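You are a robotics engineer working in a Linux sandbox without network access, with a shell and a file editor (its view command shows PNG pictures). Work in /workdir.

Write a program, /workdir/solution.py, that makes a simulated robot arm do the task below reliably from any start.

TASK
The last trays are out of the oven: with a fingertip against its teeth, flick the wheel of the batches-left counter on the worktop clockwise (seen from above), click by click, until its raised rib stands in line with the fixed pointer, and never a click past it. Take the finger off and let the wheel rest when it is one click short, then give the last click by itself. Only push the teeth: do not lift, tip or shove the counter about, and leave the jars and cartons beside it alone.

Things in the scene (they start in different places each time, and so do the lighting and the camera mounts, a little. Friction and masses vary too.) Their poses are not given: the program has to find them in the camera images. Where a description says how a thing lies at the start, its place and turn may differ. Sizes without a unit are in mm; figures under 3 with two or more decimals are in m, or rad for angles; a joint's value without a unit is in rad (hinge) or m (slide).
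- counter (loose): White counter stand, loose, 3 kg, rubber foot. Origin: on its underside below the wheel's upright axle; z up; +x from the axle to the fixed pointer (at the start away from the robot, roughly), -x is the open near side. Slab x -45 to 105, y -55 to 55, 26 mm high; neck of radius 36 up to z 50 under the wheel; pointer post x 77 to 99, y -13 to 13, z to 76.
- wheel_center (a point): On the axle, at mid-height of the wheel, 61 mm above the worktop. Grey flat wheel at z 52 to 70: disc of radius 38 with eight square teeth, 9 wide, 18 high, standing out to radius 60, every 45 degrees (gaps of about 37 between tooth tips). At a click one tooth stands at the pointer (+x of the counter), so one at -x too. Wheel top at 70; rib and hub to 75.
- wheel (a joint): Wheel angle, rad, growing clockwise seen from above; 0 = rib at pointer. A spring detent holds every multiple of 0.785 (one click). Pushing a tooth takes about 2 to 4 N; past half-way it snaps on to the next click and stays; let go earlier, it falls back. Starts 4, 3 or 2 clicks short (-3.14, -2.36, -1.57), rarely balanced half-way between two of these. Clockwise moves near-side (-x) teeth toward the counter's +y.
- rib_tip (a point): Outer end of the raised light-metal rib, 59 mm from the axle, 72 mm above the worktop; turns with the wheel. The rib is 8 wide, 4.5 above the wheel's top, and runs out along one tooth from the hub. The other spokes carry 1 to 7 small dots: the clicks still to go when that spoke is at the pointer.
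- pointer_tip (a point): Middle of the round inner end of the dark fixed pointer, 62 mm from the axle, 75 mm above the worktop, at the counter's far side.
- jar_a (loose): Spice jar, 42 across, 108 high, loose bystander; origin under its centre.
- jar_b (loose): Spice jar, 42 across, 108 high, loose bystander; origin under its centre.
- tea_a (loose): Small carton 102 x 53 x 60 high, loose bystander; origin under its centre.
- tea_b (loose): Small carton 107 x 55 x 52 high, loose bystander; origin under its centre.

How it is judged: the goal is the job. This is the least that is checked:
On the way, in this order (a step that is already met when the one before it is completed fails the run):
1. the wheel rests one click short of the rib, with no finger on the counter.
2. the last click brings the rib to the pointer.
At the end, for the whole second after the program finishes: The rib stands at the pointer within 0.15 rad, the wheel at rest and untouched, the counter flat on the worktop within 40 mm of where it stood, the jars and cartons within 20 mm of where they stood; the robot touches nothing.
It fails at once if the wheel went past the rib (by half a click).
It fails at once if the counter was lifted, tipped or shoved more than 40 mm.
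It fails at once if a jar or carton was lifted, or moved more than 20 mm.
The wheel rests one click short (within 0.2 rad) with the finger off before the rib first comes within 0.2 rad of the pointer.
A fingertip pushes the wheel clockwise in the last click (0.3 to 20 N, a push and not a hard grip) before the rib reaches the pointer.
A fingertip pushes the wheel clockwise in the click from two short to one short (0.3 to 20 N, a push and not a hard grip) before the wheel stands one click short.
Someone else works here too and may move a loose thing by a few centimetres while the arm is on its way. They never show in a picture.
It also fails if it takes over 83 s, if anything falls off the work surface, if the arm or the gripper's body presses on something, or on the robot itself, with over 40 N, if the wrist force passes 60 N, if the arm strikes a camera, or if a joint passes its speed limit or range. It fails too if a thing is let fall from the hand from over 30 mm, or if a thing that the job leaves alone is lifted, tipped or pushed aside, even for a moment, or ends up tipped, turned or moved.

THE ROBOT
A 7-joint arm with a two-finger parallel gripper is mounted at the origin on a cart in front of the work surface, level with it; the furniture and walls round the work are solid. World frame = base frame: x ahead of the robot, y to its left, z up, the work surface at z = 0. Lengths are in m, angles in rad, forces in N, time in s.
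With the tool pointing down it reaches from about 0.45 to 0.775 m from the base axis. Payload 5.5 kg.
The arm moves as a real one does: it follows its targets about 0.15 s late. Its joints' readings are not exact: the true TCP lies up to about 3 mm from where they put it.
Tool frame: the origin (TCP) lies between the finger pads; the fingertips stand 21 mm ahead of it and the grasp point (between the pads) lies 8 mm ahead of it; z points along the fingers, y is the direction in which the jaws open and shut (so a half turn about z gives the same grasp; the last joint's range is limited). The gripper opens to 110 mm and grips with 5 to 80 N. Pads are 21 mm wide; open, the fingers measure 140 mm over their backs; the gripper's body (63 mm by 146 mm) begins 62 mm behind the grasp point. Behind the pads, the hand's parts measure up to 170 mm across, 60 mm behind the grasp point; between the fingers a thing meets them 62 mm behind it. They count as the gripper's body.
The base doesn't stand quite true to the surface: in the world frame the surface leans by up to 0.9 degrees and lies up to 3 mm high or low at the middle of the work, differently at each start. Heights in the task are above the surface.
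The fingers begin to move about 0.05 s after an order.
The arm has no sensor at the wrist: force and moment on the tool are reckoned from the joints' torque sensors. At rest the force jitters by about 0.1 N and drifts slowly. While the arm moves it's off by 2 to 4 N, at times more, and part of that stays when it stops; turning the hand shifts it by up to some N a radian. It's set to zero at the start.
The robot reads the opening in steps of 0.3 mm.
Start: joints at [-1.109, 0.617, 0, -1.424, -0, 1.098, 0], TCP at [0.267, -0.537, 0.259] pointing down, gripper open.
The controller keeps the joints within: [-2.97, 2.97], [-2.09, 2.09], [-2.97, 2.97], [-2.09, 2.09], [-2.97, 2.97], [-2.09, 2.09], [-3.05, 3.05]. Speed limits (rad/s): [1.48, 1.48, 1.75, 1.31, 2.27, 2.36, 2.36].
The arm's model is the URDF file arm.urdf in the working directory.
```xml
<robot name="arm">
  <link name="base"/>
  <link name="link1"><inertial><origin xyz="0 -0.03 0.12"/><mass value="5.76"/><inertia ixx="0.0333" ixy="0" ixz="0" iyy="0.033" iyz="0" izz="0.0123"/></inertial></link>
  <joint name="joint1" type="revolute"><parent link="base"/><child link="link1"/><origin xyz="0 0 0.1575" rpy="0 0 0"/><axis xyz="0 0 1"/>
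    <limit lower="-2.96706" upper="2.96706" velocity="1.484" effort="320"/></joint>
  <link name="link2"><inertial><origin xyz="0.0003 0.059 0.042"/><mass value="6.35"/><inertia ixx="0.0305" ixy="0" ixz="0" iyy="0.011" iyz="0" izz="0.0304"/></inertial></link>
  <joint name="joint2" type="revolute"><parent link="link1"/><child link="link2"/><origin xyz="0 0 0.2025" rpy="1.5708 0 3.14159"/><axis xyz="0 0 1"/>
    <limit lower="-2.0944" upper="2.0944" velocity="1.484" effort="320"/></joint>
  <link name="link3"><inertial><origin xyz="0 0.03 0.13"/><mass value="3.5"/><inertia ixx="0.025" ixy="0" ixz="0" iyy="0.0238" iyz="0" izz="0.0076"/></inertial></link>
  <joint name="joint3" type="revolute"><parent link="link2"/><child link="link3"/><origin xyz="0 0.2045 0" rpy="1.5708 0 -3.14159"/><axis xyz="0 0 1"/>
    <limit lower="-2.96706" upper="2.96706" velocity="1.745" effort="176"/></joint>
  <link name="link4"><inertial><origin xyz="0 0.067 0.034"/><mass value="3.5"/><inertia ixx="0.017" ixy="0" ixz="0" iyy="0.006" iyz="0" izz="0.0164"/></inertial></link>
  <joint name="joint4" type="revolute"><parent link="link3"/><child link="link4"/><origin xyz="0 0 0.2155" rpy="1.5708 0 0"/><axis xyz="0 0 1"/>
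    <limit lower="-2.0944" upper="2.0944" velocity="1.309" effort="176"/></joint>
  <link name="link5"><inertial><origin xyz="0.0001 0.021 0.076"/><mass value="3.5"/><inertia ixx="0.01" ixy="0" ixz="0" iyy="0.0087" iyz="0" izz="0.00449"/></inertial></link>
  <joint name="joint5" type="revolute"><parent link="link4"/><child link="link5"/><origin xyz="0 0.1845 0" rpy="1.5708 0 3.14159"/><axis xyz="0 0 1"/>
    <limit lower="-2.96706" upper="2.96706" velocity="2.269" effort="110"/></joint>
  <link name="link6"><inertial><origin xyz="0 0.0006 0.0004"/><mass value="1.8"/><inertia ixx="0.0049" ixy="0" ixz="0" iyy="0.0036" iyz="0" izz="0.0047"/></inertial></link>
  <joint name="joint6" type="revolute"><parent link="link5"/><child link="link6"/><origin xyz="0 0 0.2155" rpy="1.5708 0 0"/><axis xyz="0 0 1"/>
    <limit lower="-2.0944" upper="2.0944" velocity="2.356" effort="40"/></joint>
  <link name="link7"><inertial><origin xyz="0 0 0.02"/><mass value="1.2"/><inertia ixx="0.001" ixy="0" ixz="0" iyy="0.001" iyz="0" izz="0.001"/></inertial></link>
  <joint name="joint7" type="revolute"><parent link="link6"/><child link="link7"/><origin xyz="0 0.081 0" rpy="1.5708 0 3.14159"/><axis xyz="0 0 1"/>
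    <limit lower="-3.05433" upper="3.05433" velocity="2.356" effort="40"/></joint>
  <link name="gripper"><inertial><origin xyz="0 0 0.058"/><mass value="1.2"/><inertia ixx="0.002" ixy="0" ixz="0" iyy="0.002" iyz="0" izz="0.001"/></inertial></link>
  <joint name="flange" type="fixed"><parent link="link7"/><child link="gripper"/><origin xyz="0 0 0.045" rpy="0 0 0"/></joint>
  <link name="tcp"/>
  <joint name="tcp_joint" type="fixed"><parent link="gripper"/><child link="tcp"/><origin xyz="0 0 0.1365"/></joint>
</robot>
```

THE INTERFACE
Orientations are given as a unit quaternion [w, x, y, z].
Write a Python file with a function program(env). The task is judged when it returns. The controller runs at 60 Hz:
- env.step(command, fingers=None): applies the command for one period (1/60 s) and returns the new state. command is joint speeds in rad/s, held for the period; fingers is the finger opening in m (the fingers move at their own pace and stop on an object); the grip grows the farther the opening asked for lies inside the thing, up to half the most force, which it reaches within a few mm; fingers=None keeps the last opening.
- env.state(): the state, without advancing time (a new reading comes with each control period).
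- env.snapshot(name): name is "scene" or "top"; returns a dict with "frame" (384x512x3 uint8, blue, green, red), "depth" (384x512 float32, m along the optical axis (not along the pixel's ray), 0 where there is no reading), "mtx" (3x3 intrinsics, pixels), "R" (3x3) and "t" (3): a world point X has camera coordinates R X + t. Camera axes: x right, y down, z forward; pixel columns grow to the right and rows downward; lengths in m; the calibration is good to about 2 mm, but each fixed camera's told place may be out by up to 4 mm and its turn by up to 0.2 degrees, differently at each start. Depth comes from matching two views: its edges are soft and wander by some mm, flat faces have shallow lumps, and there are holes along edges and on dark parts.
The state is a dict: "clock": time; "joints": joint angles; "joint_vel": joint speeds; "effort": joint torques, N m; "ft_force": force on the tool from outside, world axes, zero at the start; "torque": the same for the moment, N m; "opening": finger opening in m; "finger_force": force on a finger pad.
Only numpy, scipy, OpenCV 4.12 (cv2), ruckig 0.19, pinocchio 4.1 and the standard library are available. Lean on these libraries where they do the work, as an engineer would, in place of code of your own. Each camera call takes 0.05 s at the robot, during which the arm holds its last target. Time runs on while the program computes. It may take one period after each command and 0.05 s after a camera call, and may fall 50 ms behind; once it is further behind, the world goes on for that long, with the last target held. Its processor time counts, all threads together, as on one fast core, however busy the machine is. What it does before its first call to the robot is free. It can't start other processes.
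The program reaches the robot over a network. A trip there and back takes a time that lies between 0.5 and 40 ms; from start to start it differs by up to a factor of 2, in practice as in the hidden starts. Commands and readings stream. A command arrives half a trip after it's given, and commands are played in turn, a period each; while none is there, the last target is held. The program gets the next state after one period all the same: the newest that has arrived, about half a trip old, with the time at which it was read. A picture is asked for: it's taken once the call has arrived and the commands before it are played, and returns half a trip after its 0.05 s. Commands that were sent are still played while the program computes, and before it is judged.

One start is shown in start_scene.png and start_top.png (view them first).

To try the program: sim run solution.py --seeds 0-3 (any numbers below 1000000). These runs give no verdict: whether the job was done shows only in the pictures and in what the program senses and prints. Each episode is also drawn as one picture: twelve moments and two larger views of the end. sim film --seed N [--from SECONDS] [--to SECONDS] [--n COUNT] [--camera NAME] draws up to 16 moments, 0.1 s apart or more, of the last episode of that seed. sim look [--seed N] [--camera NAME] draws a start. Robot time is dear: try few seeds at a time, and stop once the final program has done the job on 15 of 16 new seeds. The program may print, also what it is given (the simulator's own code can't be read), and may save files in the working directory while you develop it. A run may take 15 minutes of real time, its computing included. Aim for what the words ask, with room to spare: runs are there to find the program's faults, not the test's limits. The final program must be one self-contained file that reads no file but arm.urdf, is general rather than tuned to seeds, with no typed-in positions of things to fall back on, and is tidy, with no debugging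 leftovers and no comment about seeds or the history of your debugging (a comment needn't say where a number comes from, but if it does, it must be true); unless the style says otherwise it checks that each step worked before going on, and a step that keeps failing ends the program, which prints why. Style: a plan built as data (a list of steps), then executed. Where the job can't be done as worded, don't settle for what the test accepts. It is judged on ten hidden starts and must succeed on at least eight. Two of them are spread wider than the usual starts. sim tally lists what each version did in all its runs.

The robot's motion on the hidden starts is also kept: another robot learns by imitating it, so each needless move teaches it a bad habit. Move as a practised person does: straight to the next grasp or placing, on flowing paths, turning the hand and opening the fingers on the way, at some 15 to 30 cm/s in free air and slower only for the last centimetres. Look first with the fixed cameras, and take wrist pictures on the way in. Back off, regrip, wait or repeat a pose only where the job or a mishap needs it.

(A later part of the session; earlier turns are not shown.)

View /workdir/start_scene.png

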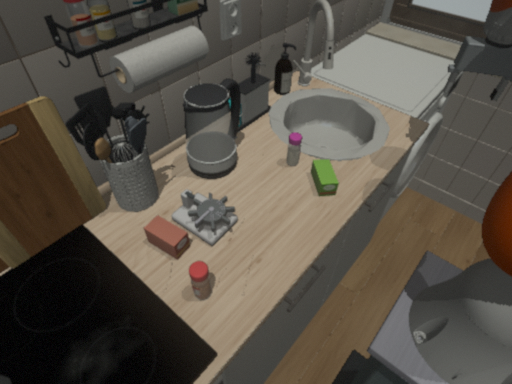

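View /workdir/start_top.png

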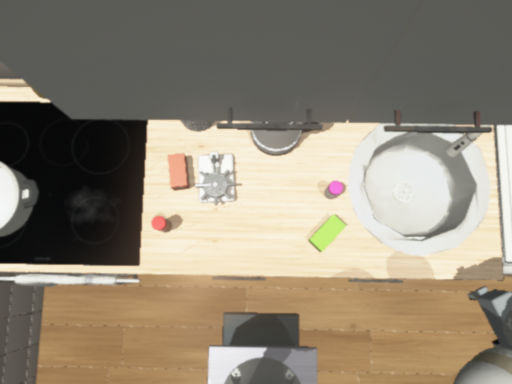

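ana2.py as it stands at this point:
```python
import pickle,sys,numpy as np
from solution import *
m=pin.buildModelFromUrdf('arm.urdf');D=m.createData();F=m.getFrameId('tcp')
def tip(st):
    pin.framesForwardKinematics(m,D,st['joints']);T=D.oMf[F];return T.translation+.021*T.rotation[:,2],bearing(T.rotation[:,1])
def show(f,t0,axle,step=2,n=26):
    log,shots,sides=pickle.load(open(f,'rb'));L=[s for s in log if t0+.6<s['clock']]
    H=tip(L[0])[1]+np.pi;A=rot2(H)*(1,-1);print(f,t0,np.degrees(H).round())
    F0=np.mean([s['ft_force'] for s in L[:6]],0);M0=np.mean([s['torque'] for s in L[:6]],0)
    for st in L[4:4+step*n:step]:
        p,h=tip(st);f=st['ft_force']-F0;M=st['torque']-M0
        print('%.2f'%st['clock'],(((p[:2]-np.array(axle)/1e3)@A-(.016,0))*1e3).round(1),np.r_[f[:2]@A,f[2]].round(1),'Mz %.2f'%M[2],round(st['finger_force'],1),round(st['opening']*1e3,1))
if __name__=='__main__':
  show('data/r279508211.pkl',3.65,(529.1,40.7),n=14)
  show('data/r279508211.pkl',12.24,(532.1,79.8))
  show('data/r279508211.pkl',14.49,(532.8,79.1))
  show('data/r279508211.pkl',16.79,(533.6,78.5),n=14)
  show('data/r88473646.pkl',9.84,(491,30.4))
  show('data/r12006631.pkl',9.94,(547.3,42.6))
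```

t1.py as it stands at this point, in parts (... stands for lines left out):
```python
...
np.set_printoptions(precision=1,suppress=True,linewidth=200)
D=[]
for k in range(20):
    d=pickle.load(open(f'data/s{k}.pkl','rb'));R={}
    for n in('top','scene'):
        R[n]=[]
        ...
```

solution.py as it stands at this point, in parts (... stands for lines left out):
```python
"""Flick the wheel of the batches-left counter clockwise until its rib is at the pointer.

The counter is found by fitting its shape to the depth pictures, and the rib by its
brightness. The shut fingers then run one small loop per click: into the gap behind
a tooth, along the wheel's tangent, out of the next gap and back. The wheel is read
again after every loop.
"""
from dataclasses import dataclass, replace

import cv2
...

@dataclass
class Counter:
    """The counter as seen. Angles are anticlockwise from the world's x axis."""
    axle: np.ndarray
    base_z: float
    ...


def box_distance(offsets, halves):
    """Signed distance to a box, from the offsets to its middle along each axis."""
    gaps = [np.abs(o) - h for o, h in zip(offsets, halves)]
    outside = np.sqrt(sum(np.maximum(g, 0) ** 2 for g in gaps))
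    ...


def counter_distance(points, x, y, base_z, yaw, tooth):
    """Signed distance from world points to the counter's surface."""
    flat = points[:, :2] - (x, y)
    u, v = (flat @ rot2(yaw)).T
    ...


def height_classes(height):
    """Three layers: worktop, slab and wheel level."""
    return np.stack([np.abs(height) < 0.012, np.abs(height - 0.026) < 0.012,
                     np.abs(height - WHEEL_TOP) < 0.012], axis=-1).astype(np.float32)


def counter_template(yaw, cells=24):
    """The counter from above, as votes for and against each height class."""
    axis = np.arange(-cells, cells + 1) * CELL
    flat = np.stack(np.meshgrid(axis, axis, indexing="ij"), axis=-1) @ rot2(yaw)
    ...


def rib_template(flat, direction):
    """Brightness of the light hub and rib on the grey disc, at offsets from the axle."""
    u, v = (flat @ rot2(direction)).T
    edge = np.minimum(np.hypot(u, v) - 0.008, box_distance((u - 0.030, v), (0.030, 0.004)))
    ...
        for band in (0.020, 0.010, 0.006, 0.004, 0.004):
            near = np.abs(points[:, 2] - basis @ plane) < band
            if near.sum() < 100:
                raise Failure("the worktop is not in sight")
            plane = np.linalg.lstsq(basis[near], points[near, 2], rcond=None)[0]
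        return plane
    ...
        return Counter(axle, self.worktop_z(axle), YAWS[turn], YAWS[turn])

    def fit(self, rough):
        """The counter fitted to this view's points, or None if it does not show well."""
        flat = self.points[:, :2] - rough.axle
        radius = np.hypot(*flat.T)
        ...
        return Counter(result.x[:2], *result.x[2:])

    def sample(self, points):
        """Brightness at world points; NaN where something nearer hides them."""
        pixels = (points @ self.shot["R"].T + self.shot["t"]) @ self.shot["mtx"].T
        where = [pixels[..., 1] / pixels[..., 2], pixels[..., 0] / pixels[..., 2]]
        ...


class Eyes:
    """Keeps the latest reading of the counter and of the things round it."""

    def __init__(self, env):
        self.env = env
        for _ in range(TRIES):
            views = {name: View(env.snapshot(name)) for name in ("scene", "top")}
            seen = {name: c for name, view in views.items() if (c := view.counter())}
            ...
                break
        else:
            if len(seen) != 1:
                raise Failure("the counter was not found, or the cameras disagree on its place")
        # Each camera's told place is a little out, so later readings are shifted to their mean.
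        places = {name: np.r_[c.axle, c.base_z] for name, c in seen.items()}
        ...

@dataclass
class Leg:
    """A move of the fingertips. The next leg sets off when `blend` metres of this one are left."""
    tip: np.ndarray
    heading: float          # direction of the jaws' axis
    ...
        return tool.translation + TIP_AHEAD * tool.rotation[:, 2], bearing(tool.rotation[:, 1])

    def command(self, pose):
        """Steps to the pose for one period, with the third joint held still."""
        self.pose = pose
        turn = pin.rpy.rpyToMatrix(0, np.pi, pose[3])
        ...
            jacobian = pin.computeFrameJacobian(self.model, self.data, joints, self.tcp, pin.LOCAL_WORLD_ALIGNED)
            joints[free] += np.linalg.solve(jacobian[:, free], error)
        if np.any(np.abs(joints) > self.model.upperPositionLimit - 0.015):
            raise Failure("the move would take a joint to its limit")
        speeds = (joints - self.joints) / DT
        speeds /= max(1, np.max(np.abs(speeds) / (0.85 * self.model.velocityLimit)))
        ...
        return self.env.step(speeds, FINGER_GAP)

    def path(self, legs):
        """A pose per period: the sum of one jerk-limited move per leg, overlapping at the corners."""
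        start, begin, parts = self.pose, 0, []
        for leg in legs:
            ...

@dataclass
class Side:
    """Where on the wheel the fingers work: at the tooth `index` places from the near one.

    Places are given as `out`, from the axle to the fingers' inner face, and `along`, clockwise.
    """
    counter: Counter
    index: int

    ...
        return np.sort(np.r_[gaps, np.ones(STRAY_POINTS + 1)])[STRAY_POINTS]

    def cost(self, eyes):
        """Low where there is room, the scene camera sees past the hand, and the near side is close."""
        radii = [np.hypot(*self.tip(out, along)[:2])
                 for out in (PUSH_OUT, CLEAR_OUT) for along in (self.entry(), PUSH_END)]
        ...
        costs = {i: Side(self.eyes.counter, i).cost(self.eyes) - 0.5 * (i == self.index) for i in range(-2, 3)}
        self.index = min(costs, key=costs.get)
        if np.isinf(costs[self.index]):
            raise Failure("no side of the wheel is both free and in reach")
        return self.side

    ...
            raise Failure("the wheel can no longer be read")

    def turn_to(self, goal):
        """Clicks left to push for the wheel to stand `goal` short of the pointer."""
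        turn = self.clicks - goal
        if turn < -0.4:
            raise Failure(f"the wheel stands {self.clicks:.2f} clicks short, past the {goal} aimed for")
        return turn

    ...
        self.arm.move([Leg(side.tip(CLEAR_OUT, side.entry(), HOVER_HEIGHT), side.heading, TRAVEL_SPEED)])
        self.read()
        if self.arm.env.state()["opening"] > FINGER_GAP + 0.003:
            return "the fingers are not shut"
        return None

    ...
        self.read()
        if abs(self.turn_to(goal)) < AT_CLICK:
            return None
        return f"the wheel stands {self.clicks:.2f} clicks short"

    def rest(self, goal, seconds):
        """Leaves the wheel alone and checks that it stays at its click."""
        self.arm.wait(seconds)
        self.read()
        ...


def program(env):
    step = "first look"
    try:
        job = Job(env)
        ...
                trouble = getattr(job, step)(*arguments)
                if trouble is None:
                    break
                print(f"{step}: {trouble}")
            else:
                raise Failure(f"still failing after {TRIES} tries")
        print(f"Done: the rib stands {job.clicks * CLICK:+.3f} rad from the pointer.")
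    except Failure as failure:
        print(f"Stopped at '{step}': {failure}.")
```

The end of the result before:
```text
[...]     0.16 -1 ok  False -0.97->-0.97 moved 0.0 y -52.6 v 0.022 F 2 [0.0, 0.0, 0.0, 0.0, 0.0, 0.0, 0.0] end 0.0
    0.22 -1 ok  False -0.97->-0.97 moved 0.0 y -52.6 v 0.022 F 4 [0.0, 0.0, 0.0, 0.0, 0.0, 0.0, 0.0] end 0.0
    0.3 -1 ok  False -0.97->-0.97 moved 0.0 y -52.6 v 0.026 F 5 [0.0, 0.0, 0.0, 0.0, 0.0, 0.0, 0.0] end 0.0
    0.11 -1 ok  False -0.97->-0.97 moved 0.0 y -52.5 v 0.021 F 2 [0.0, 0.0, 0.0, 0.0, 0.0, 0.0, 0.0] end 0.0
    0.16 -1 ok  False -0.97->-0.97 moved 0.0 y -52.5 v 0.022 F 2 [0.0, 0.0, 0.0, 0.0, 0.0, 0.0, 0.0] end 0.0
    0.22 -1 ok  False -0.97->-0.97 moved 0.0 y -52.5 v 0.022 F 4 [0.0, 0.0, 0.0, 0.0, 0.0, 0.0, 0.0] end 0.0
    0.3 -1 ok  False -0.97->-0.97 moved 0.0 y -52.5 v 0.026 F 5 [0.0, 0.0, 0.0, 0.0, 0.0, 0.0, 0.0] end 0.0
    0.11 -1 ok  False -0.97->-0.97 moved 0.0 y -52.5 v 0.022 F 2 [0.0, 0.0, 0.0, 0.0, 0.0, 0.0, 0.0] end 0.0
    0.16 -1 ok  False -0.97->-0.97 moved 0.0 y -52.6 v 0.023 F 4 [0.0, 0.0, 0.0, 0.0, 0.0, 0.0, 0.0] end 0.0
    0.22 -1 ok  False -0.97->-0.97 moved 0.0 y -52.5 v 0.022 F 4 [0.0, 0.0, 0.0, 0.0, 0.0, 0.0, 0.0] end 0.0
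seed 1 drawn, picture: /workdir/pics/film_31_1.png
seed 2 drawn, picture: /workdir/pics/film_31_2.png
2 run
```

```bash
cd /workdir; cat > t3.py <<'E'
from ana2 import *
import glob,cv2
ims=[];obs=[]
for f in sorted(glob.glob('data/r*.pkl')):
    log,shots,sides=pickle.load(open(f,'rb'));v0=View(shots[0][2]);c=v0.counter()
    for n,st,s in shots[2:]:
        if n!='scene':continue
        v=View(s,v0.plane);v.hide_fingers(*tip(st));r=v.search(c);g=r and v.fit(r);k=g and v.find_rib(g)
        if k:c=k
        p=tip(st)[0]
        P=v.points[(v.height>.038)&(v.height<.12)];P=P[np.linalg.norm(P[:,:2]-c.axle,axis=1)>.085];near=np.linalg.norm(P[:,:2]-p[:2],axis=1)<.06
        print(f[5:10],'%.1f'%st['clock'],bool(r),bool(g),bool(k),np.round(getattr(v,'contrast',0),2),g and k and ((k.axle-g.axle)*1e3).round(),'tipz',round(p[2],3),near.sum(),((P[near]-p).mean(0)*1e3).round() if near.any() else '')
E
OMP_NUM_THREADS=1 python t3.py
```

```text
r1200 2.8 True True True [0.52 0.82] [-2.  6.] tipz 0.139 6 [  7. -29. -37.]
r1200 3.7 True True True [0.51 0.81] [-2.  6.] tipz 0.062 16 [  1. -27.  -7.]
r1200 5.8 True True True [0.54 0.81] [-1.  6.] tipz 0.137 11 [ 20. -25. -53.]
r1200 6.9 True True True [0.55 0.81] [-2.  6.] tipz 0.061 20 [  6. -27.   6.]
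r1200 8.9 True True True [0.53 0.8 ] [-2.  6.] tipz 0.137 5 [ 38. -27. -44.]
r1200 9.9 True True True [0.54 0.8 ] [-2.  6.] tipz 0.062 13 [ -6. -16.   1.]
r1200 12.2 True True True [0.43 0.78] [-1.  6.] tipz 0.06 16 [ -1. -14.   0.]
r1200 14.8 True True True [0.43 0.79] [0. 6.] tipz 0.062 12 [-13.  -5.  -3.]
r1200 16.8 True True True [0.41 0.79] [-1.  5.] tipz 0.137 5 [  1. -29. -44.]
r1200 17.7 True True True [0.42 0.79] [0. 5.] tipz 0.062 19 [-19.  -9.   2.]
r1200 19.7 True True True [0.43 0.8 ] [-1.  6.] tipz 0.136 4 [ 16. -34. -65.]
r1200 21.7 True True True [0.43 0.8 ] [0. 6.] tipz 0.062 17 [ -0. -20.  -1.]
r1200 23.8 True True True [0.42 0.79] [0. 7.] tipz 0.136 9 [ 34. -29. -50.]
r1200 24.9 True True True [0.43 0.79] [-1.  5.] tipz 0.062 18 [ 12. -20.   5.]
r1200 27.0 True True True [0.42 0.77] [0. 5.] tipz 0.137 1 [ 10. -21. -34.]
r1960 2.9 True True True [0.44 0.9 ] [-1.  4.] tipz 0.14 5 [ 13. -26. -31.]
r1960 4.1 True True True [0.52 0.82] [0. 5.] tipz 0.056 10 [-24. -33.  37.]
r1960 5.9 True True True [0.43 0.93] [-1.  4.] tipz 0.054 8 [  3. -21.  18.]
r1960 8.6 True True False [0.15 0.27] None tipz 0.137 1 [ 31. -47. -68.]
r1960 8.7 True True False [0.15 0.26] None tipz 0.139 3 [ 20. -46. -48.]
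r1960 9.8 True True True [0.46 0.76] [-4.  9.] tipz 0.159 0 
r1960 11.7 True True True [0.51 0.89] [-1.  5.] tipz 0.056 4 [-14. -16.  19.]
r1960 13.8 True True True [0.44 0.9 ] [0. 5.] tipz 0.138 3 [  7. -22. -27.]
r1960 15.0 True True True [0.49 0.87] [-1.  5.] tipz 0.056 6 [-18. -17.  28.]
r1960 16.9 True True True [0.4  0.88] [-2.  4.] tipz 0.138 1 [ 10. -14. -27.]
r1960 17.9 True True True [0.47 0.86] [-1.  5.] tipz 0.057 15 [ -1. -21.  19.]
r1960 20.1 True True True [0.41 0.9 ] [0. 5.] tipz 0.138 5 [  5. -19. -29.]
r2795 2.8 True True True [0.52 0.93] [-3.  4.] tipz 0.14 2 [ 10. -41. -26.]
r2795 3.6 True True True [0.51 0.92] [-3.  3.] tipz 0.062 20 [  8. -29.  -1.]
r2795 5.9 True True True [0.48 0.89] [-3.  4.] tipz 0.06 10 [ -6. -14.  35.]
r2795 8.0 True True True [0.49 0.89] [-3.  5.] tipz 0.063 18 [ -4. -23.  -5.]
r2795 10.2 True True True [0.48 0.9 ] [-3.  4.] tipz 0.06 14 [ -5. -14.  26.]
r2795 12.2 True True True [0.49 0.89] [-2.  5.] tipz 0.062 5 [-28.  -5.  21.]
r2795 14.5 True True True [0.49 0.84] [-2.  4.] tipz 0.06 11 [-25.  11.  37.]
r2795 16.8 True True True [0.46 0.83] [0. 4.] tipz 0.06 11 [-35.   5.  30.]
r2795 19.5 True True True [0.41 0.59] [-6.  3.] tipz 0.137 0 
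r2795 21.0 True True True [0.48 0.8 ] [-2.  3.] tipz 0.063 8 [  9. -13.  -1.]
r2795 23.5 True True True [0.5  0.83] [-3.  3.] tipz 0.06 11 [-28. -20.  22.]
r2795 24.2 True True True [0.49 0.82] [-3.  3.] tipz 0.06 12 [  1. -26.   4.]
r2795 26.7 True True False [0.3  0.47] None tipz 0.137 0 
r2795 26.8 True True False [0.31 0.46] None tipz 0.139 2 [  1.  -8. -21.]
r2795 28.0 True True True [0.56 0.79] [-4.  5.] tipz 0.16 0 
r5130 2.9 True True True [0.44 0.9 ] [-1.  4.] tipz 0.14 5 [ 13. -26. -31.]
r5130 4.1 True True True [0.51 0.85] [1. 5.] tipz 0.062 4 [ 10. -21.   8.]
r5130 5.8 True True True [0.42 0.93] [-1.  5.] tipz 0.06 27 [ 11. -23.  12.]
r5130 7.8 True True False [0.45 0.48] None tipz 0.137 16 [ 18. -25. -38.]
r5130 7.9 True True False [0.49 0.5 ] None tipz 0.139 1 [ 14. -23. -31.]
r5130 9.1 True True True [0.52 0.7 ] [-1.  6.] tipz 0.159 0 
r5130 10.8 True True True [0.44 0.93] [0. 5.] tipz 0.062 10 [  3. -16.  12.]
r5130 12.8 True True False [0.32 0.33] None tipz 0.136 7 [ 13. -25. -37.]
r5130 12.9 True True False [0.3  0.37] None tipz 0.138 2 [  1. -31. -20.]
r5130 14.1 True True True [0.45 0.67] [0. 5.] tipz 0.159 0 
r5130 15.8 True True True [0.42 0.91] [0. 5.] tipz 0.062 16 [ -8. -25.  25.]
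r5130 17.8 True True False [0.49 0.55] None tipz 0.137 3 [  7. -24. -30.]
r5130 17.9 True True False [0.48 0.55] None tipz 0.139 2 [ 42. -35. -27.]
r5130 19.0 True True True [0.41 0.64] [0. 4.] tipz 0.159 0 
r5130 20.7 True True True [0.47 0.92] [-1.  5.] tipz 0.062 20 [ -1. -27.  22.]
r5130 22.7 True True True [0.45 0.8 ] [1. 5.] tipz 0.137 13 [ 18. -22. -33.]
r5541 3.5 True True True [0.46 0.77] [0. 6.] tipz 0.143 0 
r5541 4.5 True True False 0 None tipz 0.059 5 [20. 25. 39.]
r5541 4.5 True True False 0 None tipz 0.057 14 [16. 26. 43.]
r5541 6.4 True True False [0.27 0.29] None tipz 0.163 0 
r5541 6.5 True True False [0.25 0.27] None tipz 0.163 0 
r8847 2.8 True True True [0.49 0.83] [1. 5.] tipz 0.143 2 [  8. -19. -25.]
r8847 3.6 True True True [0.5  0.84] [1. 6.] tipz 0.065 16 [  0. -26.  -1.]
r8847 5.6 True True True [0.46 0.82] [1. 5.] tipz 0.14 3 [  8. -15. -21.]
r8847 6.7 True True True [0.46 0.81] [1. 4.] tipz 0.065 14 [  7. -27.   2.]
r8847 8.8 True True True [0.44 0.83] [1. 5.] tipz 0.139 7 [  6. -28. -28.]
r8847 9.8 True True True [0.45 0.82] [2. 4.] tipz 0.065 24 [ 10. -20.   9.]
r8847 12.2 True True True [0.47 0.82] [0. 5.] tipz 0.062 16 [-12. -30.  24.]
r8847 13.0 True True True [0.48 0.83] [1. 4.] tipz 0.062 14 [ -3. -20.   6.]
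r8847 15.1 True True True [0.44 0.82] [0. 4.] tipz 0.14 3 [ -3. -28. -26.]
r8847 16.4 True True True [0.47 0.84] [0. 3.] tipz 0.065 13 [ -2. -26.  17.]
r8847 19.3 True True True [0.47 0.81] [0. 3.] tipz 0.139 4 [ -1. -24. -23.]
```

```bash
cd /workdir; cat > t4.py <<'E'
from ana2 import *
import glob,cv2
S=[]
for f in sorted(glob.glob('data/r*.pkl')):
    log,shots,sides=pickle.load(open(f,'rb'));v0=View(shots[0][2]);c=v0.counter();b=c.axle-v0.fit(v0.search()).axle
    for n,st,s in shots[2:]:
        if n!='scene':continue
        v=View(s,v0.plane);v.hide_fingers(*tip(st));g=v.fit(v.search(c));k=v.find_rib(g);c=g
        if not k or v.contrast[1]<.72:
            axis=np.arange(-65,66)*.001;flat=np.stack(np.meshgrid(axis,axis,indexing='ij'),-1)
            im=v.sample(np.dstack([g.axle+b+flat,np.full(flat.shape[:2],g.base_z+.0735)]))
            S.append(cv2.resize(np.nan_to_num(im*1.6).clip(0,255).astype('u1')[::-1,::-1],None,fx=2,fy=2))
while len(S)%5:S.append(S[0]*0)
cv2.imwrite('a.png',np.vstack([np.hstack(S[i:i+5]) for i in range(0,len(S),5)]))
E
python t4.py
```

View /workdir/a.png

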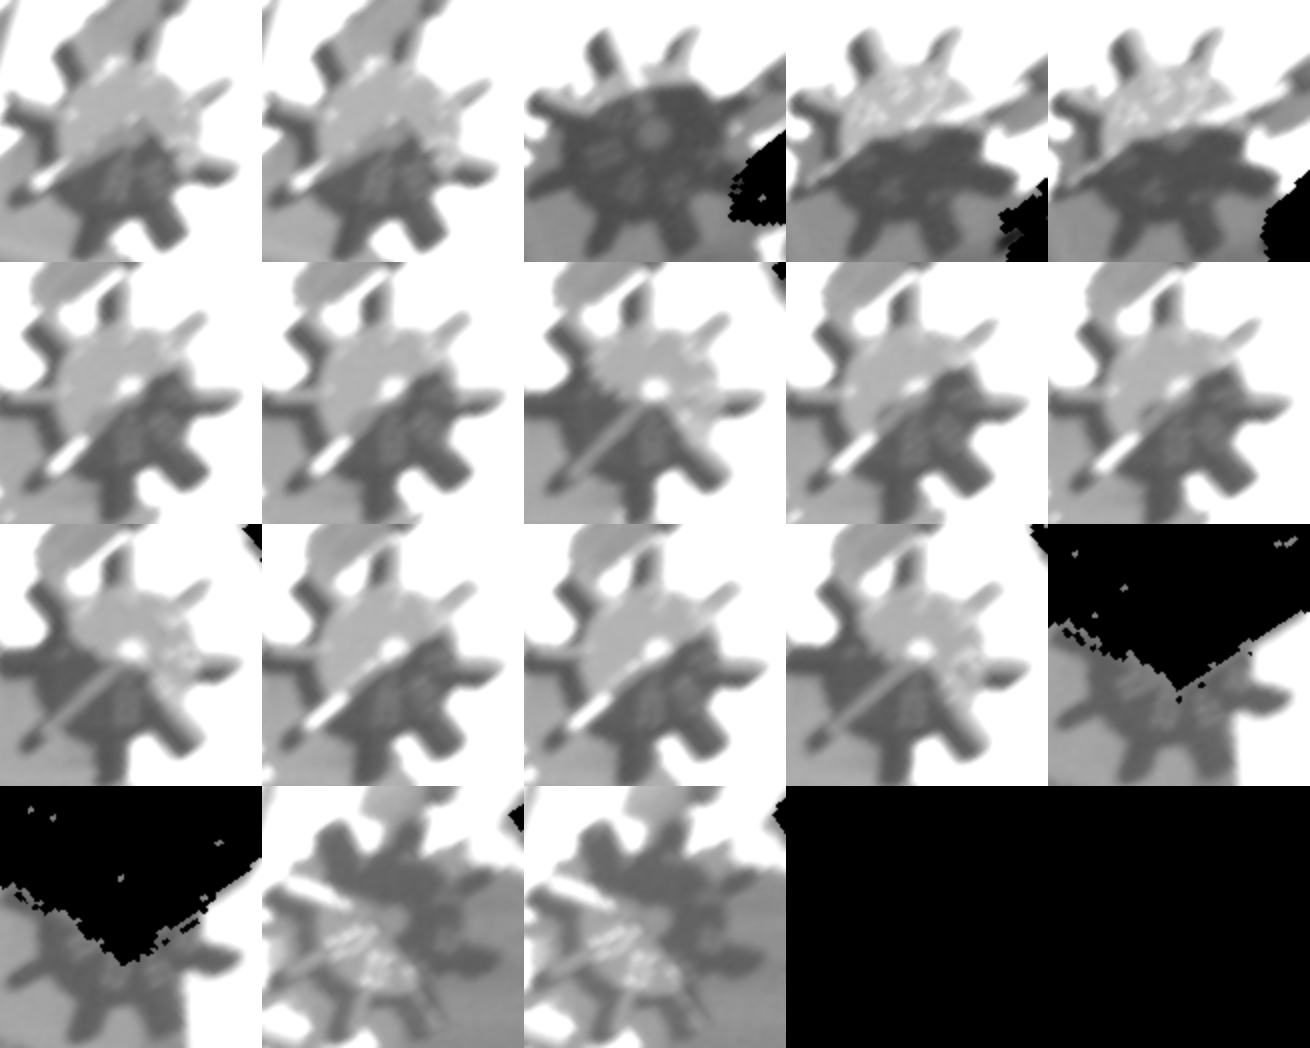

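```bash
cd /workdir; cat > solution.py <<'E'
"""Flick the wheel of the batches-left counter clockwise until its rib is at the pointer.

The counter is found by fitting its shape to the depth pictures, and the rib by its
brightness. The shut fingers then run one small loop per click: a flick along the
wheel's tangent, out through the gap between two teeth, and back to the start, where
the wheel is read again. The detent can hold against a slow push until the whole
counter slides, so the fingers take a run-up and meet the tooth briskly.
"""
from dataclasses import dataclass, replace
from itertools import product

import cv2
import numpy as np
import pinocchio as pin
from numpy.lib.stride_tricks import sliding_window_view
from ruckig import InputParameter, Ruckig, Trajectory
from scipy.ndimage import map_coordinates
from scipy.optimize import least_squares

cv2.setNumThreads(1)

DT = 1 / 60
CLICK = np.pi / 4
AT_CLICK = 0.15                 # this close, in clicks, the wheel counts as standing at a click
TRIES = 4

# The counter, in its own frame.
DISC_R, TOOTH_R, TOOTH_HALF = 0.038, 0.060, 0.0045
WHEEL_BOTTOM, WHEEL_TOP, RIB_LEVEL = 0.052, 0.070, 0.0735

# The shut hand. Half sizes are along the jaws' axis and across it; spans are above the fingertips.
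FINGER_GAP, TIP_AHEAD = 0.002, 0.021
FINGERS_HALF, FINGERS_SPAN = np.array([0.016, 0.0105]), (0.0, 0.075)
BODY_HALF, BODY_SPAN = np.array([0.075, 0.032]), (0.075, 0.170)
WRIST_R = 0.085
REACH = 0.425, 0.775

# The loop (see Side for `out` and `along`). Heights are the fingertips', above the worktop.
PUSH_LEAD = np.radians(15)      # the flick follows the tangent this far round from the tooth's start
PUSH_OUT, CLEAR_OUT = 0.046, 0.072
RUN_UP, FLICK_END, PUSH_END = -0.060, -0.008, 0.006
PUSH_HEIGHT, HOVER_HEIGHT = 0.060, 0.140
TRAVEL_SPEED, NEAR_SPEED, FLICK_SPEED, PUSH_SPEED = 0.28, 0.16, 0.28, 0.05
FLICK_ACCELERATION = 3.0

# Readings, N, that tell a touch and a blocked hand.
FINGER_TOUCH, FINGER_BLOCKED, WRIST_BLOCKED = 0.5, 3.5, 15.0

# The part of the worktop that is searched: what the arm reaches, and a margin.
AREA_LOW, AREA_HIGH = np.array([0.36, -0.44]), np.array([0.86, 0.48])
CELL = 0.005
LOW_THINGS = 0.120              # the gripper's body passes over anything lower
STRAY_POINTS = 8                # so few depth points are not yet an obstacle


class Failure(Exception):
    """The job cannot go on; the message says why."""


def wrap(angle, period=2 * np.pi):
    return (angle + period / 2) % period - period / 2


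def rot2(angle):
    c, s = np.cos(angle), np.sin(angle)
    return np.array([[c, -s], [s, c]])


def bearing(vector):
    return np.arctan2(vector[..., 1], vector[..., 0])


def square_grid(cells, pitch):
    axis = np.arange(-cells, cells + 1) * pitch
    return np.stack(np.meshgrid(axis, axis, indexing="ij"), axis=-1)


def box_distance(offsets, halves):
    """Signed distance to a box, from the offsets to its middle along each axis."""
    gaps = [np.abs(o) - h for o, h in zip(offsets, halves)]
    outside = np.sqrt(sum(np.maximum(g, 0) ** 2 for g in gaps))
    return outside + np.minimum(np.maximum.reduce(gaps), 0)


# ---------------------------------------------------------------- seeing

@dataclass
class Counter:
    """The counter as seen. Angles are anticlockwise from the world's x axis."""
    axle: np.ndarray
    base_z: float
    yaw: float
    tooth: float                # direction of any one tooth
    clicks: float = np.nan      # clicks to go; NaN while the rib has not been made out

    def with_rib_near(self, clicks):
        """The same counter, with the rib on the tooth nearest to that many clicks to go."""
        return replace(self, clicks=clicks + wrap((self.tooth - self.yaw) / CLICK - clicks, 1))


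def slab_distance(u, v):
    return box_distance((u - 0.030, v), (0.075, 0.055))


def counter_distance(points, x, y, base_z, yaw, tooth):
    """Signed distance from world points to the counter's surface."""
    flat = points[:, :2] - (x, y)
    u, v = (flat @ rot2(yaw)).T
    h = points[:, 2] - base_z
    radius = np.hypot(u, v)
    off_tooth = wrap(bearing(flat) - tooth, CLICK)
    wheel_h, wheel_half = h - (WHEEL_TOP + WHEEL_BOTTOM) / 2, (WHEEL_TOP - WHEEL_BOTTOM) / 2
    return np.minimum.reduce([
        box_distance((u - 0.030, v, h), (0.075, 0.055, 0.026)),       # slab
        box_distance((radius, h), (0.036, 0.050)),                    # neck
        box_distance((u - 0.088, v, h), (0.011, 0.013, 0.076)),       # pointer post
        box_distance((radius, wheel_h), (DISC_R, wheel_half)),
        box_distance((radius * np.cos(off_tooth), radius * np.sin(off_tooth), wheel_h),
                     (TOOTH_R, TOOTH_HALF, wheel_half))])


def height_classes(height):
    """Three layers: worktop, slab and wheel level."""
    return np.stack([np.abs(height - level) < 0.012 for level in (0, 0.026, WHEEL_TOP)],
                    axis=-1).astype(np.float32)


def counter_template(yaw):
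    """The counter from above, as votes for and against each height class."""
    u, v = np.moveaxis(square_grid(24, CELL) @ rot2(yaw), -1, 0)
    radius, slab = np.hypot(u, v), slab_distance(u, v)
    disc = radius < DISC_R + CELL / 2
    post = box_distance((u - 0.088, v), (0.011, 0.013)) < 0
    votes = 2 * height_classes(np.where(disc | post, WHEEL_TOP, np.where(slab < 0, 0.026, 0))) - 1
    votes[slab > 0.018] = 0
    votes[~disc & (radius < TOOTH_R), 2] = 0
    return votes


def rib_template(flat, direction):
    """Brightness of the light hub and rib on the grey disc, at offsets from the axle."""
    u, v = (flat @ rot2(direction)).T
    edge = np.minimum(np.hypot(u, v) - 0.008, box_distance((u - 0.030, v), (0.030, 0.004)))
    return np.clip(0.5 - edge / 0.004, 0, 1)


def normalised(rows):
    rows = (rows - rows.mean(axis=-1, keepdims=True)).astype(np.float32)
    return rows / (np.linalg.norm(rows, axis=-1, keepdims=True) + 1e-6)


YAWS = np.radians(np.arange(-180, 180, 10))
TEMPLATES = np.array([counter_template(yaw) for yaw in YAWS])


class View:
    """One picture, with the world points it shows over the worktop, the hand left out."""

    def __init__(self, shot, hand=(), plane=None):
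        self.shot = shot
        self.grey = cv2.cvtColor(shot["frame"], cv2.COLOR_BGR2GRAY).astype(np.float32)
        self.origin = -shot["R"].T @ shot["t"]
        usable = (shot["depth"] > 0).astype(np.uint8)
        for corners in hand:
            outline = cv2.convexHull(np.round(self.project(corners)[0]).astype(np.int32))
            cv2.fillConvexPoly(usable, outline, 0)
            cv2.polylines(usable, [outline], True, 0, thickness=9)      # depth edges are soft
        rows, cols = np.nonzero(usable)
        pixels = np.stack([cols, rows, np.ones_like(rows)]) * shot["depth"][rows, cols]
        x, y, z = shot["R"].T @ np.linalg.inv(shot["mtx"]) @ pixels + self.origin[:, None]
        keep = ((x > AREA_LOW[0]) & (x < AREA_HIGH[0]) & (y > AREA_LOW[1]) & (y < AREA_HIGH[1])
                & (z > -0.025) & (z < 0.40))
        self.points = np.column_stack([x[keep], y[keep], z[keep]])
        self.plane = self.fit_worktop() if plane is None else plane
        self.height = self.points[:, 2] - self.worktop_z(self.points[:, :2])

    def project(self, points):
        """Pixels (column, row) and depths of world points."""
        scaled = (points @ self.shot["R"].T + self.shot["t"]) @ self.shot["mtx"].T
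        return scaled[..., :2] / scaled[..., 2:], scaled[..., 2]

    def fit_worktop(self):
        points = self.points[::7]
        basis = np.column_stack([points[:, :2], np.ones(len(points))])
        plane = np.zeros(3)
        for band in (0.020, 0.010, 0.006, 0.004, 0.004):
            near = np.abs(points[:, 2] - basis @ plane) < band
            if near.sum() < 100:
                raise Failure("the worktop is not in sight")
            plane = np.linalg.lstsq(basis[near], points[near, 2], rcond=None)[0]
        return plane

    def worktop_z(self, xy):
        return xy @ self.plane[:2] + self.plane[2]

    def search(self, near):
        """Rough place of the counter: anywhere, or close to the point `near`."""
        half = TEMPLATES.shape[1] // 2
        low = AREA_LOW - half * CELL
        cells = np.round((self.points[:, :2] - low) / CELL).astype(int)
        top = np.full(np.round((AREA_HIGH - low) / CELL).astype(int) + half + 1, -1.0)
        below = self.height < LOW_THINGS
        np.maximum.at(top, tuple(cells[below].T), self.height[below])
        classes = height_classes(top)
        wheel_level = cv2.blur(classes[..., 2], (13, 13))[half:-half, half:-half]
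        places = np.argwhere(wheel_level > 0.3)
        if near is not None:
            places = places[np.linalg.norm(AREA_LOW + places * CELL - near, axis=1) < 0.10]
        if not len(places):
            return None
        places = places[np.argsort(-wheel_level[tuple(places.T)])[:600 if near is None else 200]]
        windows = np.array([classes[i:i + 2 * half + 1, j:j + 2 * half + 1].ravel() for i, j in places])
        scores = windows @ TEMPLATES.reshape(len(YAWS), -1).T
        place, turn = np.unravel_index(scores.argmax(), scores.shape)
        axle = AREA_LOW + places[place] * CELL
        return Counter(axle, self.worktop_z(axle), YAWS[turn], YAWS[turn])

    def find_counter(self, near=None):
        """The counter fitted to this view's points, or None if it does not show well."""
        rough = self.search(near)
        if rough is None:
            return None
        flat = self.points[:, :2] - rough.axle
        radius = np.hypot(*flat.T)
        over_stand = np.minimum(slab_distance(*(flat @ rot2(rough.yaw)).T), radius - TOOTH_R) < 0.012
        body = over_stand & (self.height > 0.018) & (self.height < 0.085)
        teeth = body & (radius > DISC_R + 0.005) & (radius < TOOTH_R) & (self.height > 0.045)
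        if body.sum() < 500 or teeth.sum() < 30:
            return None
        points = self.points[body][::1 + body.sum() // 1800]
        tooth = np.angle(np.exp(8j * bearing(flat[teeth])).sum()) / 8
        fit = least_squares(
            lambda p: counter_distance(points, *p), [*rough.axle, rough.base_z, rough.yaw, tooth],
            loss="soft_l1", f_scale=0.002, x_scale=[1, 1, 1, 15, 20], ftol=1e-4, max_nfev=15)
        if np.mean(np.abs(fit.fun) < 0.005) < 0.65:
            return None
        return Counter(fit.x[:2], *fit.x[2:])

    def brightness(self, points):
        """Brightness at world points; NaN where something nearer hides them."""
        pixels, distance = self.project(points)
        where = [pixels[..., 1], pixels[..., 0]]
        depth = map_coordinates(self.shot["depth"], where, order=0)
        hidden = (depth > 0) & (depth < distance - 0.015)
        return np.where(hidden, np.nan, map_coordinates(self.grey, where, order=1))

    def find_rib(self, counter):
        """The counter with its clicks read and its axle centred on the hub; unchanged if unclear."""
        pitch, reach, slack = 0.001, 32, 9
        flat = square_grid(reach + slack, pitch)
        level = np.full(flat.shape[:2], counter.base_z + RIB_LEVEL)
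        light = np.log(self.brightness(np.dstack([counter.axle + flat, level])) + 5)
        if np.isnan(light).mean() > 0.25:
            return counter
        light = np.nan_to_num(light, nan=np.nanmedian(light)).astype(np.float32)
        light = cv2.morphologyEx(light, cv2.MORPH_TOPHAT, np.ones((19, 19)))    # evens out shadows
        offsets = square_grid(reach // 2, 2 * pitch)
        disc = np.linalg.norm(offsets, axis=-1) < reach * pitch
        windows = sliding_window_view(light, (2 * reach + 1,) * 2)[:, :, ::2, ::2][:, :, disc]
        spokes = counter.tooth + CLICK * np.arange(8)
        ribs = np.array([rib_template(offsets[disc], spoke) for spoke in spokes])
        matches = normalised(windows) @ normalised(ribs).T
        second, best = np.sort(matches.max(axis=(0, 1)))[-2:]
        if best < max(0.63, second + 0.14):
            return counter
        *shift, spoke = np.unravel_index(matches.argmax(), matches.shape)
        return replace(counter, axle=counter.axle + (np.array(shift) - slack) * pitch,
                       clicks=wrap((spokes[spoke] - counter.yaw) / CLICK - 2, 8) + 2)


class Eyes:
    """Keeps the latest reading of the counter and of the things round it.

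    Both cameras take the first look. Later the arm hides the wheel from above, so the
    scene camera follows it alone, corrected to the mean of the two first readings.
    """

    def __init__(self, env):
        self.env = env
        for _ in range(TRIES):
            scene, top = View(env.snapshot("scene")), View(env.snapshot("top"))
            fitted, from_top = scene.find_counter(), top.find_counter()
            if fitted and from_top and np.linalg.norm(fitted.axle - from_top.axle) < 0.025:
                seen = [scene.find_rib(fitted), top.find_rib(from_top)]
                break
        else:
            if not fitted:
                raise Failure("the counter was not found")
            seen = [scene.find_rib(fitted)]
        self.shift = np.mean([np.r_[c.axle - fitted.axle, c.base_z - fitted.base_z] for c in seen], axis=0)
        self.plane, self.viewpoint = scene.plane, scene.origin
        self.tall = np.vstack([view.points[view.height > LOW_THINGS, :2] for view in (scene, top)])
        self.keep(scene, fitted, next((c.clicks for c in seen if np.isfinite(c.clicks)), np.nan))

    def keep(self, view, fitted, clicks):
        self.counter = replace(fitted.with_rib_near(clicks), axle=fitted.axle + self.shift[:2],
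                               base_z=fitted.base_z + self.shift[2])
        low = view.points[(view.height > 0.038) & (view.height < LOW_THINGS), :2]
        self.low = low[np.linalg.norm(low - fitted.axle, axis=1) > TOOTH_R + 0.025] + self.shift[:2]

    def look(self, arm, expected):
        """Reads the counter again; False if that failed.

        Where a shadow's edge hides the rib, it is taken to be on the tooth nearest to
        `expected` clicks, unless that is NaN.
        """
        for _ in range(2):
            view = View(self.env.snapshot("scene"), arm.hand_corners(), self.plane)
            fitted = view.find_counter(self.counter.axle)
            if fitted:
                clicks = view.find_rib(fitted).clicks
                self.keep(view, fitted, clicks if np.isfinite(clicks) else expected)
                return np.isfinite(self.counter.clicks)
        return False


# ---------------------------------------------------------------- moving

@dataclass
class Leg:
    """A move of the fingertips. The next leg sets off when `blend` metres of this one are left."""
    tip: np.ndarray
    heading: float              # direction of the jaws' axis
    speed: float
    blend: float = 0.0
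    acceleration: float = 0.7


class Arm:
    """Moves the downward-pointing hand. A pose is (radius, azimuth, tip height, heading)."""

    def __init__(self, env):
        self.env = env
        self.model = pin.buildModelFromUrdf("arm.urdf")
        self.data = self.model.createData()
        self.tcp = self.model.getFrameId("tcp")
        self.joints = np.array(env.state()["joints"])
        tip, heading = self.measured()
        self.pose = np.array([np.hypot(*tip[:2]), bearing(tip), tip[2], heading])
        self.touched = False        # whether the fingers felt something in the last move

    @property
    def tip(self):
        radius, azimuth, z, _ = self.pose
        return np.array([radius * np.cos(azimuth), radius * np.sin(azimuth), z])

    def placement(self, joints):
        pin.framesForwardKinematics(self.model, self.data, joints)
        return self.data.oMf[self.tcp]

    def measured(self):
        tool = self.placement(np.array(self.env.state()["joints"]))
        return tool.translation + TIP_AHEAD * tool.rotation[:, 2], bearing(tool.rotation[:, 1])

    def hand_corners(self):
        """Corners of the fingers and of the gripper's body, between where they are and are sent."""
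        places = self.measured(), (self.tip, self.pose[3])
        return [np.array([tip + np.r_[rot2(heading) @ (half * signs), z] for tip, heading in places
                          for signs in product((-1, 1), repeat=2) for z in span])
                for half, span in ((FINGERS_HALF, FINGERS_SPAN), (BODY_HALF, BODY_SPAN))]

    def command(self, pose):
        """Steps to the pose for one period, with the third joint held still."""
        self.pose = pose
        target, turn = self.tip + (0, 0, TIP_AHEAD), pin.rpy.rpyToMatrix(0, np.pi, pose[3] - np.pi / 2)
        joints, free = self.joints.copy(), [0, 1, 3, 4, 5, 6]
        for _ in range(2):
            tool = self.placement(joints)
            error = np.r_[target - tool.translation, pin.log3(turn @ tool.rotation.T)]
            jacobian = pin.computeFrameJacobian(self.model, self.data, joints, self.tcp,
                                                pin.LOCAL_WORLD_ALIGNED)
            joints[free] += np.linalg.solve(jacobian[:, free], error)
        if np.any(np.abs(joints) > self.model.upperPositionLimit - 0.015):
            raise Failure("the move would take a joint to its limit")
        speeds = (joints - self.joints) / DT
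        speeds /= max(1, np.max(np.abs(speeds) / (0.85 * self.model.velocityLimit)))
        self.joints += speeds * DT
        return self.env.step(speeds, FINGER_GAP)

    def path(self, legs):
        """A pose per period: the sum of one jerk-limited move per leg, overlapping at the corners."""
        start, begin, parts = self.pose, 0, []
        for leg in legs:
            azimuth = bearing(leg.tip)
            easy = np.clip(start[3], azimuth + 0.27, azimuth + 2.87)    # keeps the last joint in range
            goal = np.array([np.hypot(*leg.tip[:2]), azimuth, leg.tip[2],
                             easy + wrap(leg.heading - easy, np.pi)])
            length = np.linalg.norm((goal - start) * (1, (start[0] + goal[0]) / 2, 1, 0.2))
            if length < 0.0002:
                continue
            limits, profile = InputParameter(1), Trajectory(1)
            limits.target_position, limits.max_velocity = [length], [leg.speed]
            limits.max_acceleration, limits.max_jerk = [leg.acceleration], [25 * leg.acceleration]
            Ruckig(1).calculate(limits, profile)
            done = np.array([profile.at_time(t)[0][0] for t in np.arange(0, profile.duration + DT, DT)])
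            parts.append((begin, np.outer(done / length, goal - start)))
            begin += np.argmax(done >= length - leg.blend - 1e-6)
            start = goal
        ticks = np.arange(1, max((first + len(part) for first, part in parts), default=0))
        return self.pose + sum((part[np.clip(ticks - first, 0, len(part) - 1)] for first, part in parts),
                               np.zeros((len(ticks), 4)))

    def move(self, legs, patience=np.inf):
        """Runs the legs; stops and returns False once blocked for `patience` periods on end."""
        unloaded, blocked, self.touched = np.array(self.env.state()["ft_force"]), 0, False
        for pose in self.path(legs):
            state = self.command(pose)
            self.touched |= state["finger_force"] > FINGER_TOUCH
            pressing = (state["finger_force"] > FINGER_BLOCKED
                        or np.linalg.norm(state["ft_force"] - unloaded) > WRIST_BLOCKED)
            blocked = blocked + 1 if pressing else 0
            if blocked >= patience:
                return False
        return True

    def wait(self, seconds):
        for _ in range(round(seconds / DT)):
            self.command(self.pose)


@dataclass
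class Side:
    """Where on the wheel the fingers work: at the tooth `index` places from the near one.

    Places are given as `out`, from the axle to the fingers' inner face, and `along`,
    clockwise, to their middle.
    """
    counter: Counter
    index: int

    @property
    def heading(self):
        return self.counter.yaw + np.pi + self.index * CLICK - PUSH_LEAD

    @property
    def axes(self):
        return rot2(self.heading) * (1, -1)

    def tip(self, out, along, height=PUSH_HEIGHT):
        flat = self.counter.axle + self.axes @ (out + FINGERS_HALF[0], along)
        return np.r_[flat, self.counter.base_z + height]

    def local(self, xy):
        return (xy - self.counter.axle) @ self.axes - (FINGERS_HALF[0], 0)

    def leg(self, place, *motion):
        return Leg(self.tip(*place), self.heading, *motion)

    @staticmethod
    def start(turn=1.0):
        """Where a push of `turn` clicks starts: at the run-up or, between clicks, outside the gap."""
        if turn > 1 - AT_CLICK:
            return PUSH_OUT, RUN_UP
        return CLEAR_OUT, (PUSH_OUT + TOOTH_R) / 2 * np.tan(CLICK / 2 - PUSH_LEAD - turn * CLICK)

    def room(self, things, half):
        """Distance from the things to a box of these half sizes carried round the loop."""
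        low, high = np.array([PUSH_OUT, RUN_UP]), np.array([CLEAR_OUT, PUSH_END])
        gaps = box_distance((self.local(things) - (low + high) / 2).T, (high - low) / 2 + half)
        return np.sort(np.r_[gaps, np.ones(STRAY_POINTS + 1)])[STRAY_POINTS]

    def sight(self, viewpoint):
        """How far the line from the hub to the camera passes from the hand at the run-up."""
        heights = np.arange(BODY_SPAN[0], 0.30, 0.015)
        share = (heights + PUSH_HEIGHT - WHEEL_TOP) / (viewpoint[2] - WHEEL_TOP)
        line = self.counter.axle + np.outer(share, viewpoint[:2] - self.counter.axle)
        offsets = (self.local(line) - self.start()).T
        return np.where(heights < BODY_SPAN[1], box_distance(offsets, BODY_HALF),
                        np.hypot(*offsets) - WRIST_R).min()

    def cost(self, eyes):
        """Low where there is room, the scene camera sees past the hand, and the near side is close."""
        radii = [np.hypot(*self.tip(*corner)[:2])
                 for corner in product((PUSH_OUT, CLEAR_OUT), (RUN_UP, PUSH_END))]
        room = min(self.room(eyes.low, FINGERS_HALF), self.room(eyes.tall, WRIST_R))
        if room < 0.012 or min(radii) < REACH[0] or max(radii) > REACH[1]:
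            return np.inf
        return (100 * max(0, 0.035 - room) + 60 * max(0, TOOTH_R - self.sight(eyes.viewpoint))
                + 0.3 * abs(self.index))


# ---------------------------------------------------------------- the job

class Job:
    """The plan's steps each return None when they have worked, or else what was wrong."""

    def __init__(self, env):
        self.env, self.arm, self.eyes = env, Arm(env), Eyes(env)
        self.index = None

    @property
    def clicks(self):
        return self.eyes.counter.clicks

    @property
    def side(self):
        return Side(self.eyes.counter, self.index)

    def choose_side(self):
        costs = {index: Side(self.eyes.counter, index).cost(self.eyes) - 1.0 * (index == self.index)
                 for index in range(-2, 3)}
        self.index = min(costs, key=costs.get)
        if np.isinf(costs[self.index]):
            raise Failure("no side of the wheel is both free and in reach")
        return self.side

    def rise(self, height=HOVER_HEIGHT):
        """The leg straight up to that height."""
        z = max(self.arm.tip[2], self.eyes.counter.base_z + height)
        return Leg(np.r_[self.arm.tip[:2], z], self.arm.pose[3], NEAR_SPEED, 0.015)

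    def read(self, expected=np.nan):
        """Reads the wheel, moving the hand and its shadow away as far as that needs."""
        if self.eyes.look(self.arm, expected):
            return
        for height, inward in ((0.04, 0), (0.04, 1), (0.10, 1)):
            up = self.rise(HOVER_HEIGHT + height)
            across = inward * np.r_[self.eyes.counter.axle - up.tip[:2], 0]
            self.arm.move([up, replace(up, tip=up.tip + across)])
            self.arm.wait(0.1)
            if self.eyes.look(self.arm, expected):
                return
        raise Failure("the wheel cannot be read")

    def turn_to(self, goal):
        """Clicks left to push for the wheel to stand `goal` short of the pointer."""
        turn = self.clicks - goal
        if turn < -AT_CLICK and goal <= 1:
            raise Failure(f"the wheel stands {self.clicks:.2f} clicks short, past the {goal} aimed for")
        return turn

    def next_start(self):
        return Side.start(self.clicks - next_goal(self.clicks))

    def is_at_start(self):
        height = self.arm.tip[2] - self.eyes.counter.base_z
        off = np.linalg.norm(self.side.local(self.arm.tip[:2]) - self.next_start())
        return height < WHEEL_TOP and off < 0.010

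    def approach(self):
        """Travels to above the start of the first push, shutting the fingers on the way."""
        side = self.choose_side()
        start = self.next_start() if np.isfinite(self.clicks) else side.start()
        self.arm.move([side.leg((*start, HOVER_HEIGHT), TRAVEL_SPEED)])
        self.read(self.clicks)
        return "the fingers are not shut" if self.env.state()["opening"] > FINGER_GAP + 0.003 else None

    def lower(self):
        """Brings the fingertips down beside the wheel, and checks that it is still there."""
        side, start = self.choose_side(), self.next_start()
        unhindered = self.arm.move([self.rise(), side.leg((*start, HOVER_HEIGHT), NEAR_SPEED, 0.015),
                                    side.leg(start, NEAR_SPEED)], patience=2)
        if not unhindered:
            self.arm.move([self.rise()])
        self.read(self.clicks)
        return None if self.is_at_start() else "the fingers did not get to the wheel's side"

    def click(self, goal):
        """One push, to leave the wheel `goal` clicks short. After the last the hand goes up."""
        if self.turn_to(goal) < AT_CLICK:
            return None
        for _ in range(TRIES):
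            if self.is_at_start():
                break
            self.lower()
        else:
            return "the fingers did not get to the wheel's side"
        side, start, reached = self.side, self.next_start(), next_goal(self.clicks)
        if start == side.start():
            run = [side.leg(start, NEAR_SPEED, 0.002),
                   side.leg((PUSH_OUT, FLICK_END), FLICK_SPEED, 0.005, FLICK_ACCELERATION)]
        else:
            run = [side.leg(start, NEAR_SPEED, 0.002), side.leg((PUSH_OUT, start[1]), NEAR_SPEED, 0.005)]
        went_through = self.arm.move(run + [side.leg((PUSH_OUT, PUSH_END), PUSH_SPEED)], patience=5)
        sure = went_through and self.arm.touched
        along = PUSH_END if went_through else side.local(self.arm.measured()[0][:2])[1] - 0.004
        leave = [side.leg((PUSH_OUT, along), NEAR_SPEED, 0.001), side.leg((CLEAR_OUT, along), NEAR_SPEED, 0.007)]
        if sure and reached == 0:
            self.arm.move(leave + [side.leg((CLEAR_OUT, along, HOVER_HEIGHT), NEAR_SPEED)])
            self.read()
        else:
            self.arm.move(leave + [side.leg((CLEAR_OUT, RUN_UP), NEAR_SPEED, 0.020),
                                   side.leg(side.start(), NEAR_SPEED)])
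            self.read(reached if sure else np.nan)
        return None if self.turn_to(goal) < AT_CLICK else f"the wheel stands {self.clicks:.2f} clicks short"

    def rest(self, goal, seconds):
        """Leaves the wheel alone and checks that it stays at its click."""
        self.arm.wait(seconds)
        self.read(self.clicks)
        if self.turn_to(goal) < AT_CLICK:
            return None
        return self.click(goal) or "the wheel had left its click"


def next_goal(clicks):
    """The click that the next push brings the wheel to."""
    return int(np.ceil(clicks - AT_CLICK)) - 1


def make_plan(clicks):
    """The steps, as (name, arguments). A click that the wheel is already past is skipped."""
    first = next_goal(clicks) if np.isfinite(clicks) else 3
    return [("approach", ()), ("lower", ()),
            *[("click", (goal,)) for goal in range(first, 0, -1)],
            ("rest", (1, 0.7)),
            ("click", (0,))]


def program(env):
    step = "first look"
    try:
        job = Job(env)
        for step, arguments in make_plan(job.clicks):
            for _ in range(TRIES):
                trouble = getattr(job, step)(*arguments)
                if trouble is None:
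                    break
                print(f"{step}: {trouble}")
            else:
                raise Failure(f"still failing after {TRIES} tries")
        print(f"Done: the rib stands {abs(job.clicks) * CLICK:.2f} rad from the pointer.")
    except Failure as failure:
        print(f"Stopped at '{step}': {failure}.")
E
cat > t5.py <<'E'
from solution import *
from scipy.signal import lfilter
import pickle
def lag(y):
    a=np.exp(-DT/.08);return lfilter([0]*4+[1-a],[1,-a],y-y[0])+y[0]
def rep(y):
    y=np.r_[y,[y[-1]]*30];m=lag(y);v=np.gradient(m)*60
    return [round(float(np.interp(c,m,v)),3) for c in(-.036,-.033,-.030,-.025,-.02,-.01,-.005,0)], y[np.argmax(m>-.03)+6].round(4)
for v,y1 in [(.16,-.019),(.22,-.014),(.30,-.008)]:
    y=-.055;u=0;Y=[y]
    while y<.006:
        u=min(v,u+2.5/60) if y<y1 else .05;y+=u/60;Y.append(y)
    print(v,rep(np.array(Y)))
class E:
    def __init__(s,k): s.d=pickle.load(open(f'data/s{k}.pkl','rb'))
    def state(s): return s.d['state']
    def snapshot(s,n): return s.d[n][0]
for k in range(20):
    j=Job(E(k));s=j.choose_side();print(k,j.eyes.counter.axle.round(3),round(j.clicks,2),j.index,round(np.degrees(s.heading)),[round(float(Side(j.eyes.counter,i).cost(j.eyes)),1) for i in range(-2,3)],round(s.sight(j.eyes.viewpoint),3))
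a=j.arm;a.pose=a.path([s.leg(s.start(),.2)])[-1]
P=a.path([s.leg((PUSH_OUT, FLICK_END), FLICK_SPEED, 0.005, FLICK_ACCELERATION),s.leg((PUSH_OUT, PUSH_END), PUSH_SPEED)])
L=s.local(np.c_[P[:,0]*np.cos(P[:,1]),P[:,0]*np.sin(P[:,1])]);print(rep(np.r_[RUN_UP,L[:,1]]),(np.diff(L[:,1])*60).round(2),L[:,0].min(),L[:,0].max())
E
OMP_NUM_THREADS=1 python t5.py
```

```text
0.16 ([0.145, 0.148, 0.142, 0.106, 0.078, 0.054, 0.051, 0.05], np.float64(-0.0105))
0.22 ([0.186, 0.192, 0.197, 0.177, 0.135, 0.074, 0.059, 0.053], np.float64(-0.0041))
0.3 ([0.231, 0.241, 0.249, 0.241, 0.199, 0.115, 0.084, 0.064], np.float64(0.0019))
0 [0.492 0.026] 1.98 2 237 [5.9, 4.8, inf, inf, 0.6] 0.08
1 [0.578 0.052] 3.42 0 168 [7.0, 2.9, 0.0, 0.3, inf] 0.066
2 [0.548 0.038] 3.03 1 175 [6.3, 5.7, 2.1, 0.3, 0.6] 0.07
3 [0.529 0.041] 4.0 1 199 [5.9, 4.4, inf, 0.3, 0.6] 0.084
4 [0.602 0.128] 2.99 1 191 [inf, 7.0, 1.7, 0.3, inf] 0.073
5 [0.529 0.15 ] 3.97 0 182 [inf, 3.0, 0.0, 0.3, 2.1] 0.066
6 [0.562 0.013] 2.02 0 152 [5.8, 4.4, 0.2, 0.3, 1.0] 0.056
7 [0.568 0.175] 3.48 1 211 [inf, 7.0, 0.7, 0.3, 0.6] 0.077
8 [0.532 0.073] 1.98 0 184 [6.1, 1.8, 0.0, 0.3, 0.6] 0.075
9 [ 0.503 -0.05 ] 2.37 2 271 [5.5, inf, inf, inf, 2.4] 0.074
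10 [ 0.555 -0.004] 2.98 1 187 [6.1, 5.6, 0.8, 0.3, 0.6] 0.084
11 [0.53  0.069] 4.0 1 170 [6.0, 5.7, 2.5, 0.3, 0.6] 0.067
12 [0.584 0.181] 3.26 1 197 [7.2, inf, 3.0, 0.3, 0.6] 0.072
13 [0.506 0.02 ] 3.97 1 207 [5.9, inf, inf, 0.3, 0.6] 0.086
14 [0.51  0.088] 2.76 1 222 [6.0, inf, inf, 0.3, 0.6] 0.083
15 [0.53  0.118] 2.98 1 172 [5.6, 5.8, 3.2, 0.3, 0.6] 0.063
16 [0.468 0.047] 3.0 2 259 [6.2, inf, inf, inf, 0.6] 0.069
17 [ 0.573 -0.105] 4.02 0 146 [inf, 4.8, 0.2, 2.1, inf] 0.057
18 [0.53  0.065] 2.0 1 195 [5.9, 4.9, 0.6, 0.3, 0.6] 0.079
19 [0.551 0.198] 2.97 1 193 [5.5, 8.5, 3.0, 0.3, 0.6] 0.065
([0.228, 0.226, 0.219, 0.194, 0.153, 0.079, 0.062, 0.053], np.float64(-0.0025)) [0.02 0.06 0.11 0.16 0.21 0.26 0.28 0.28 0.28 0.28 0.28 0.26 0.22 0.17
 0.12 0.08 0.04 0.03 0.04 0.05 0.05 0.05 0.05 0.05 0.05 0.05 0.05 0.05
 0.05 0.05 0.05 0.05 0.04 0.03 0.02 0.01 0.   0.  ] 0.04535324550814869 0.04599999999999998
```

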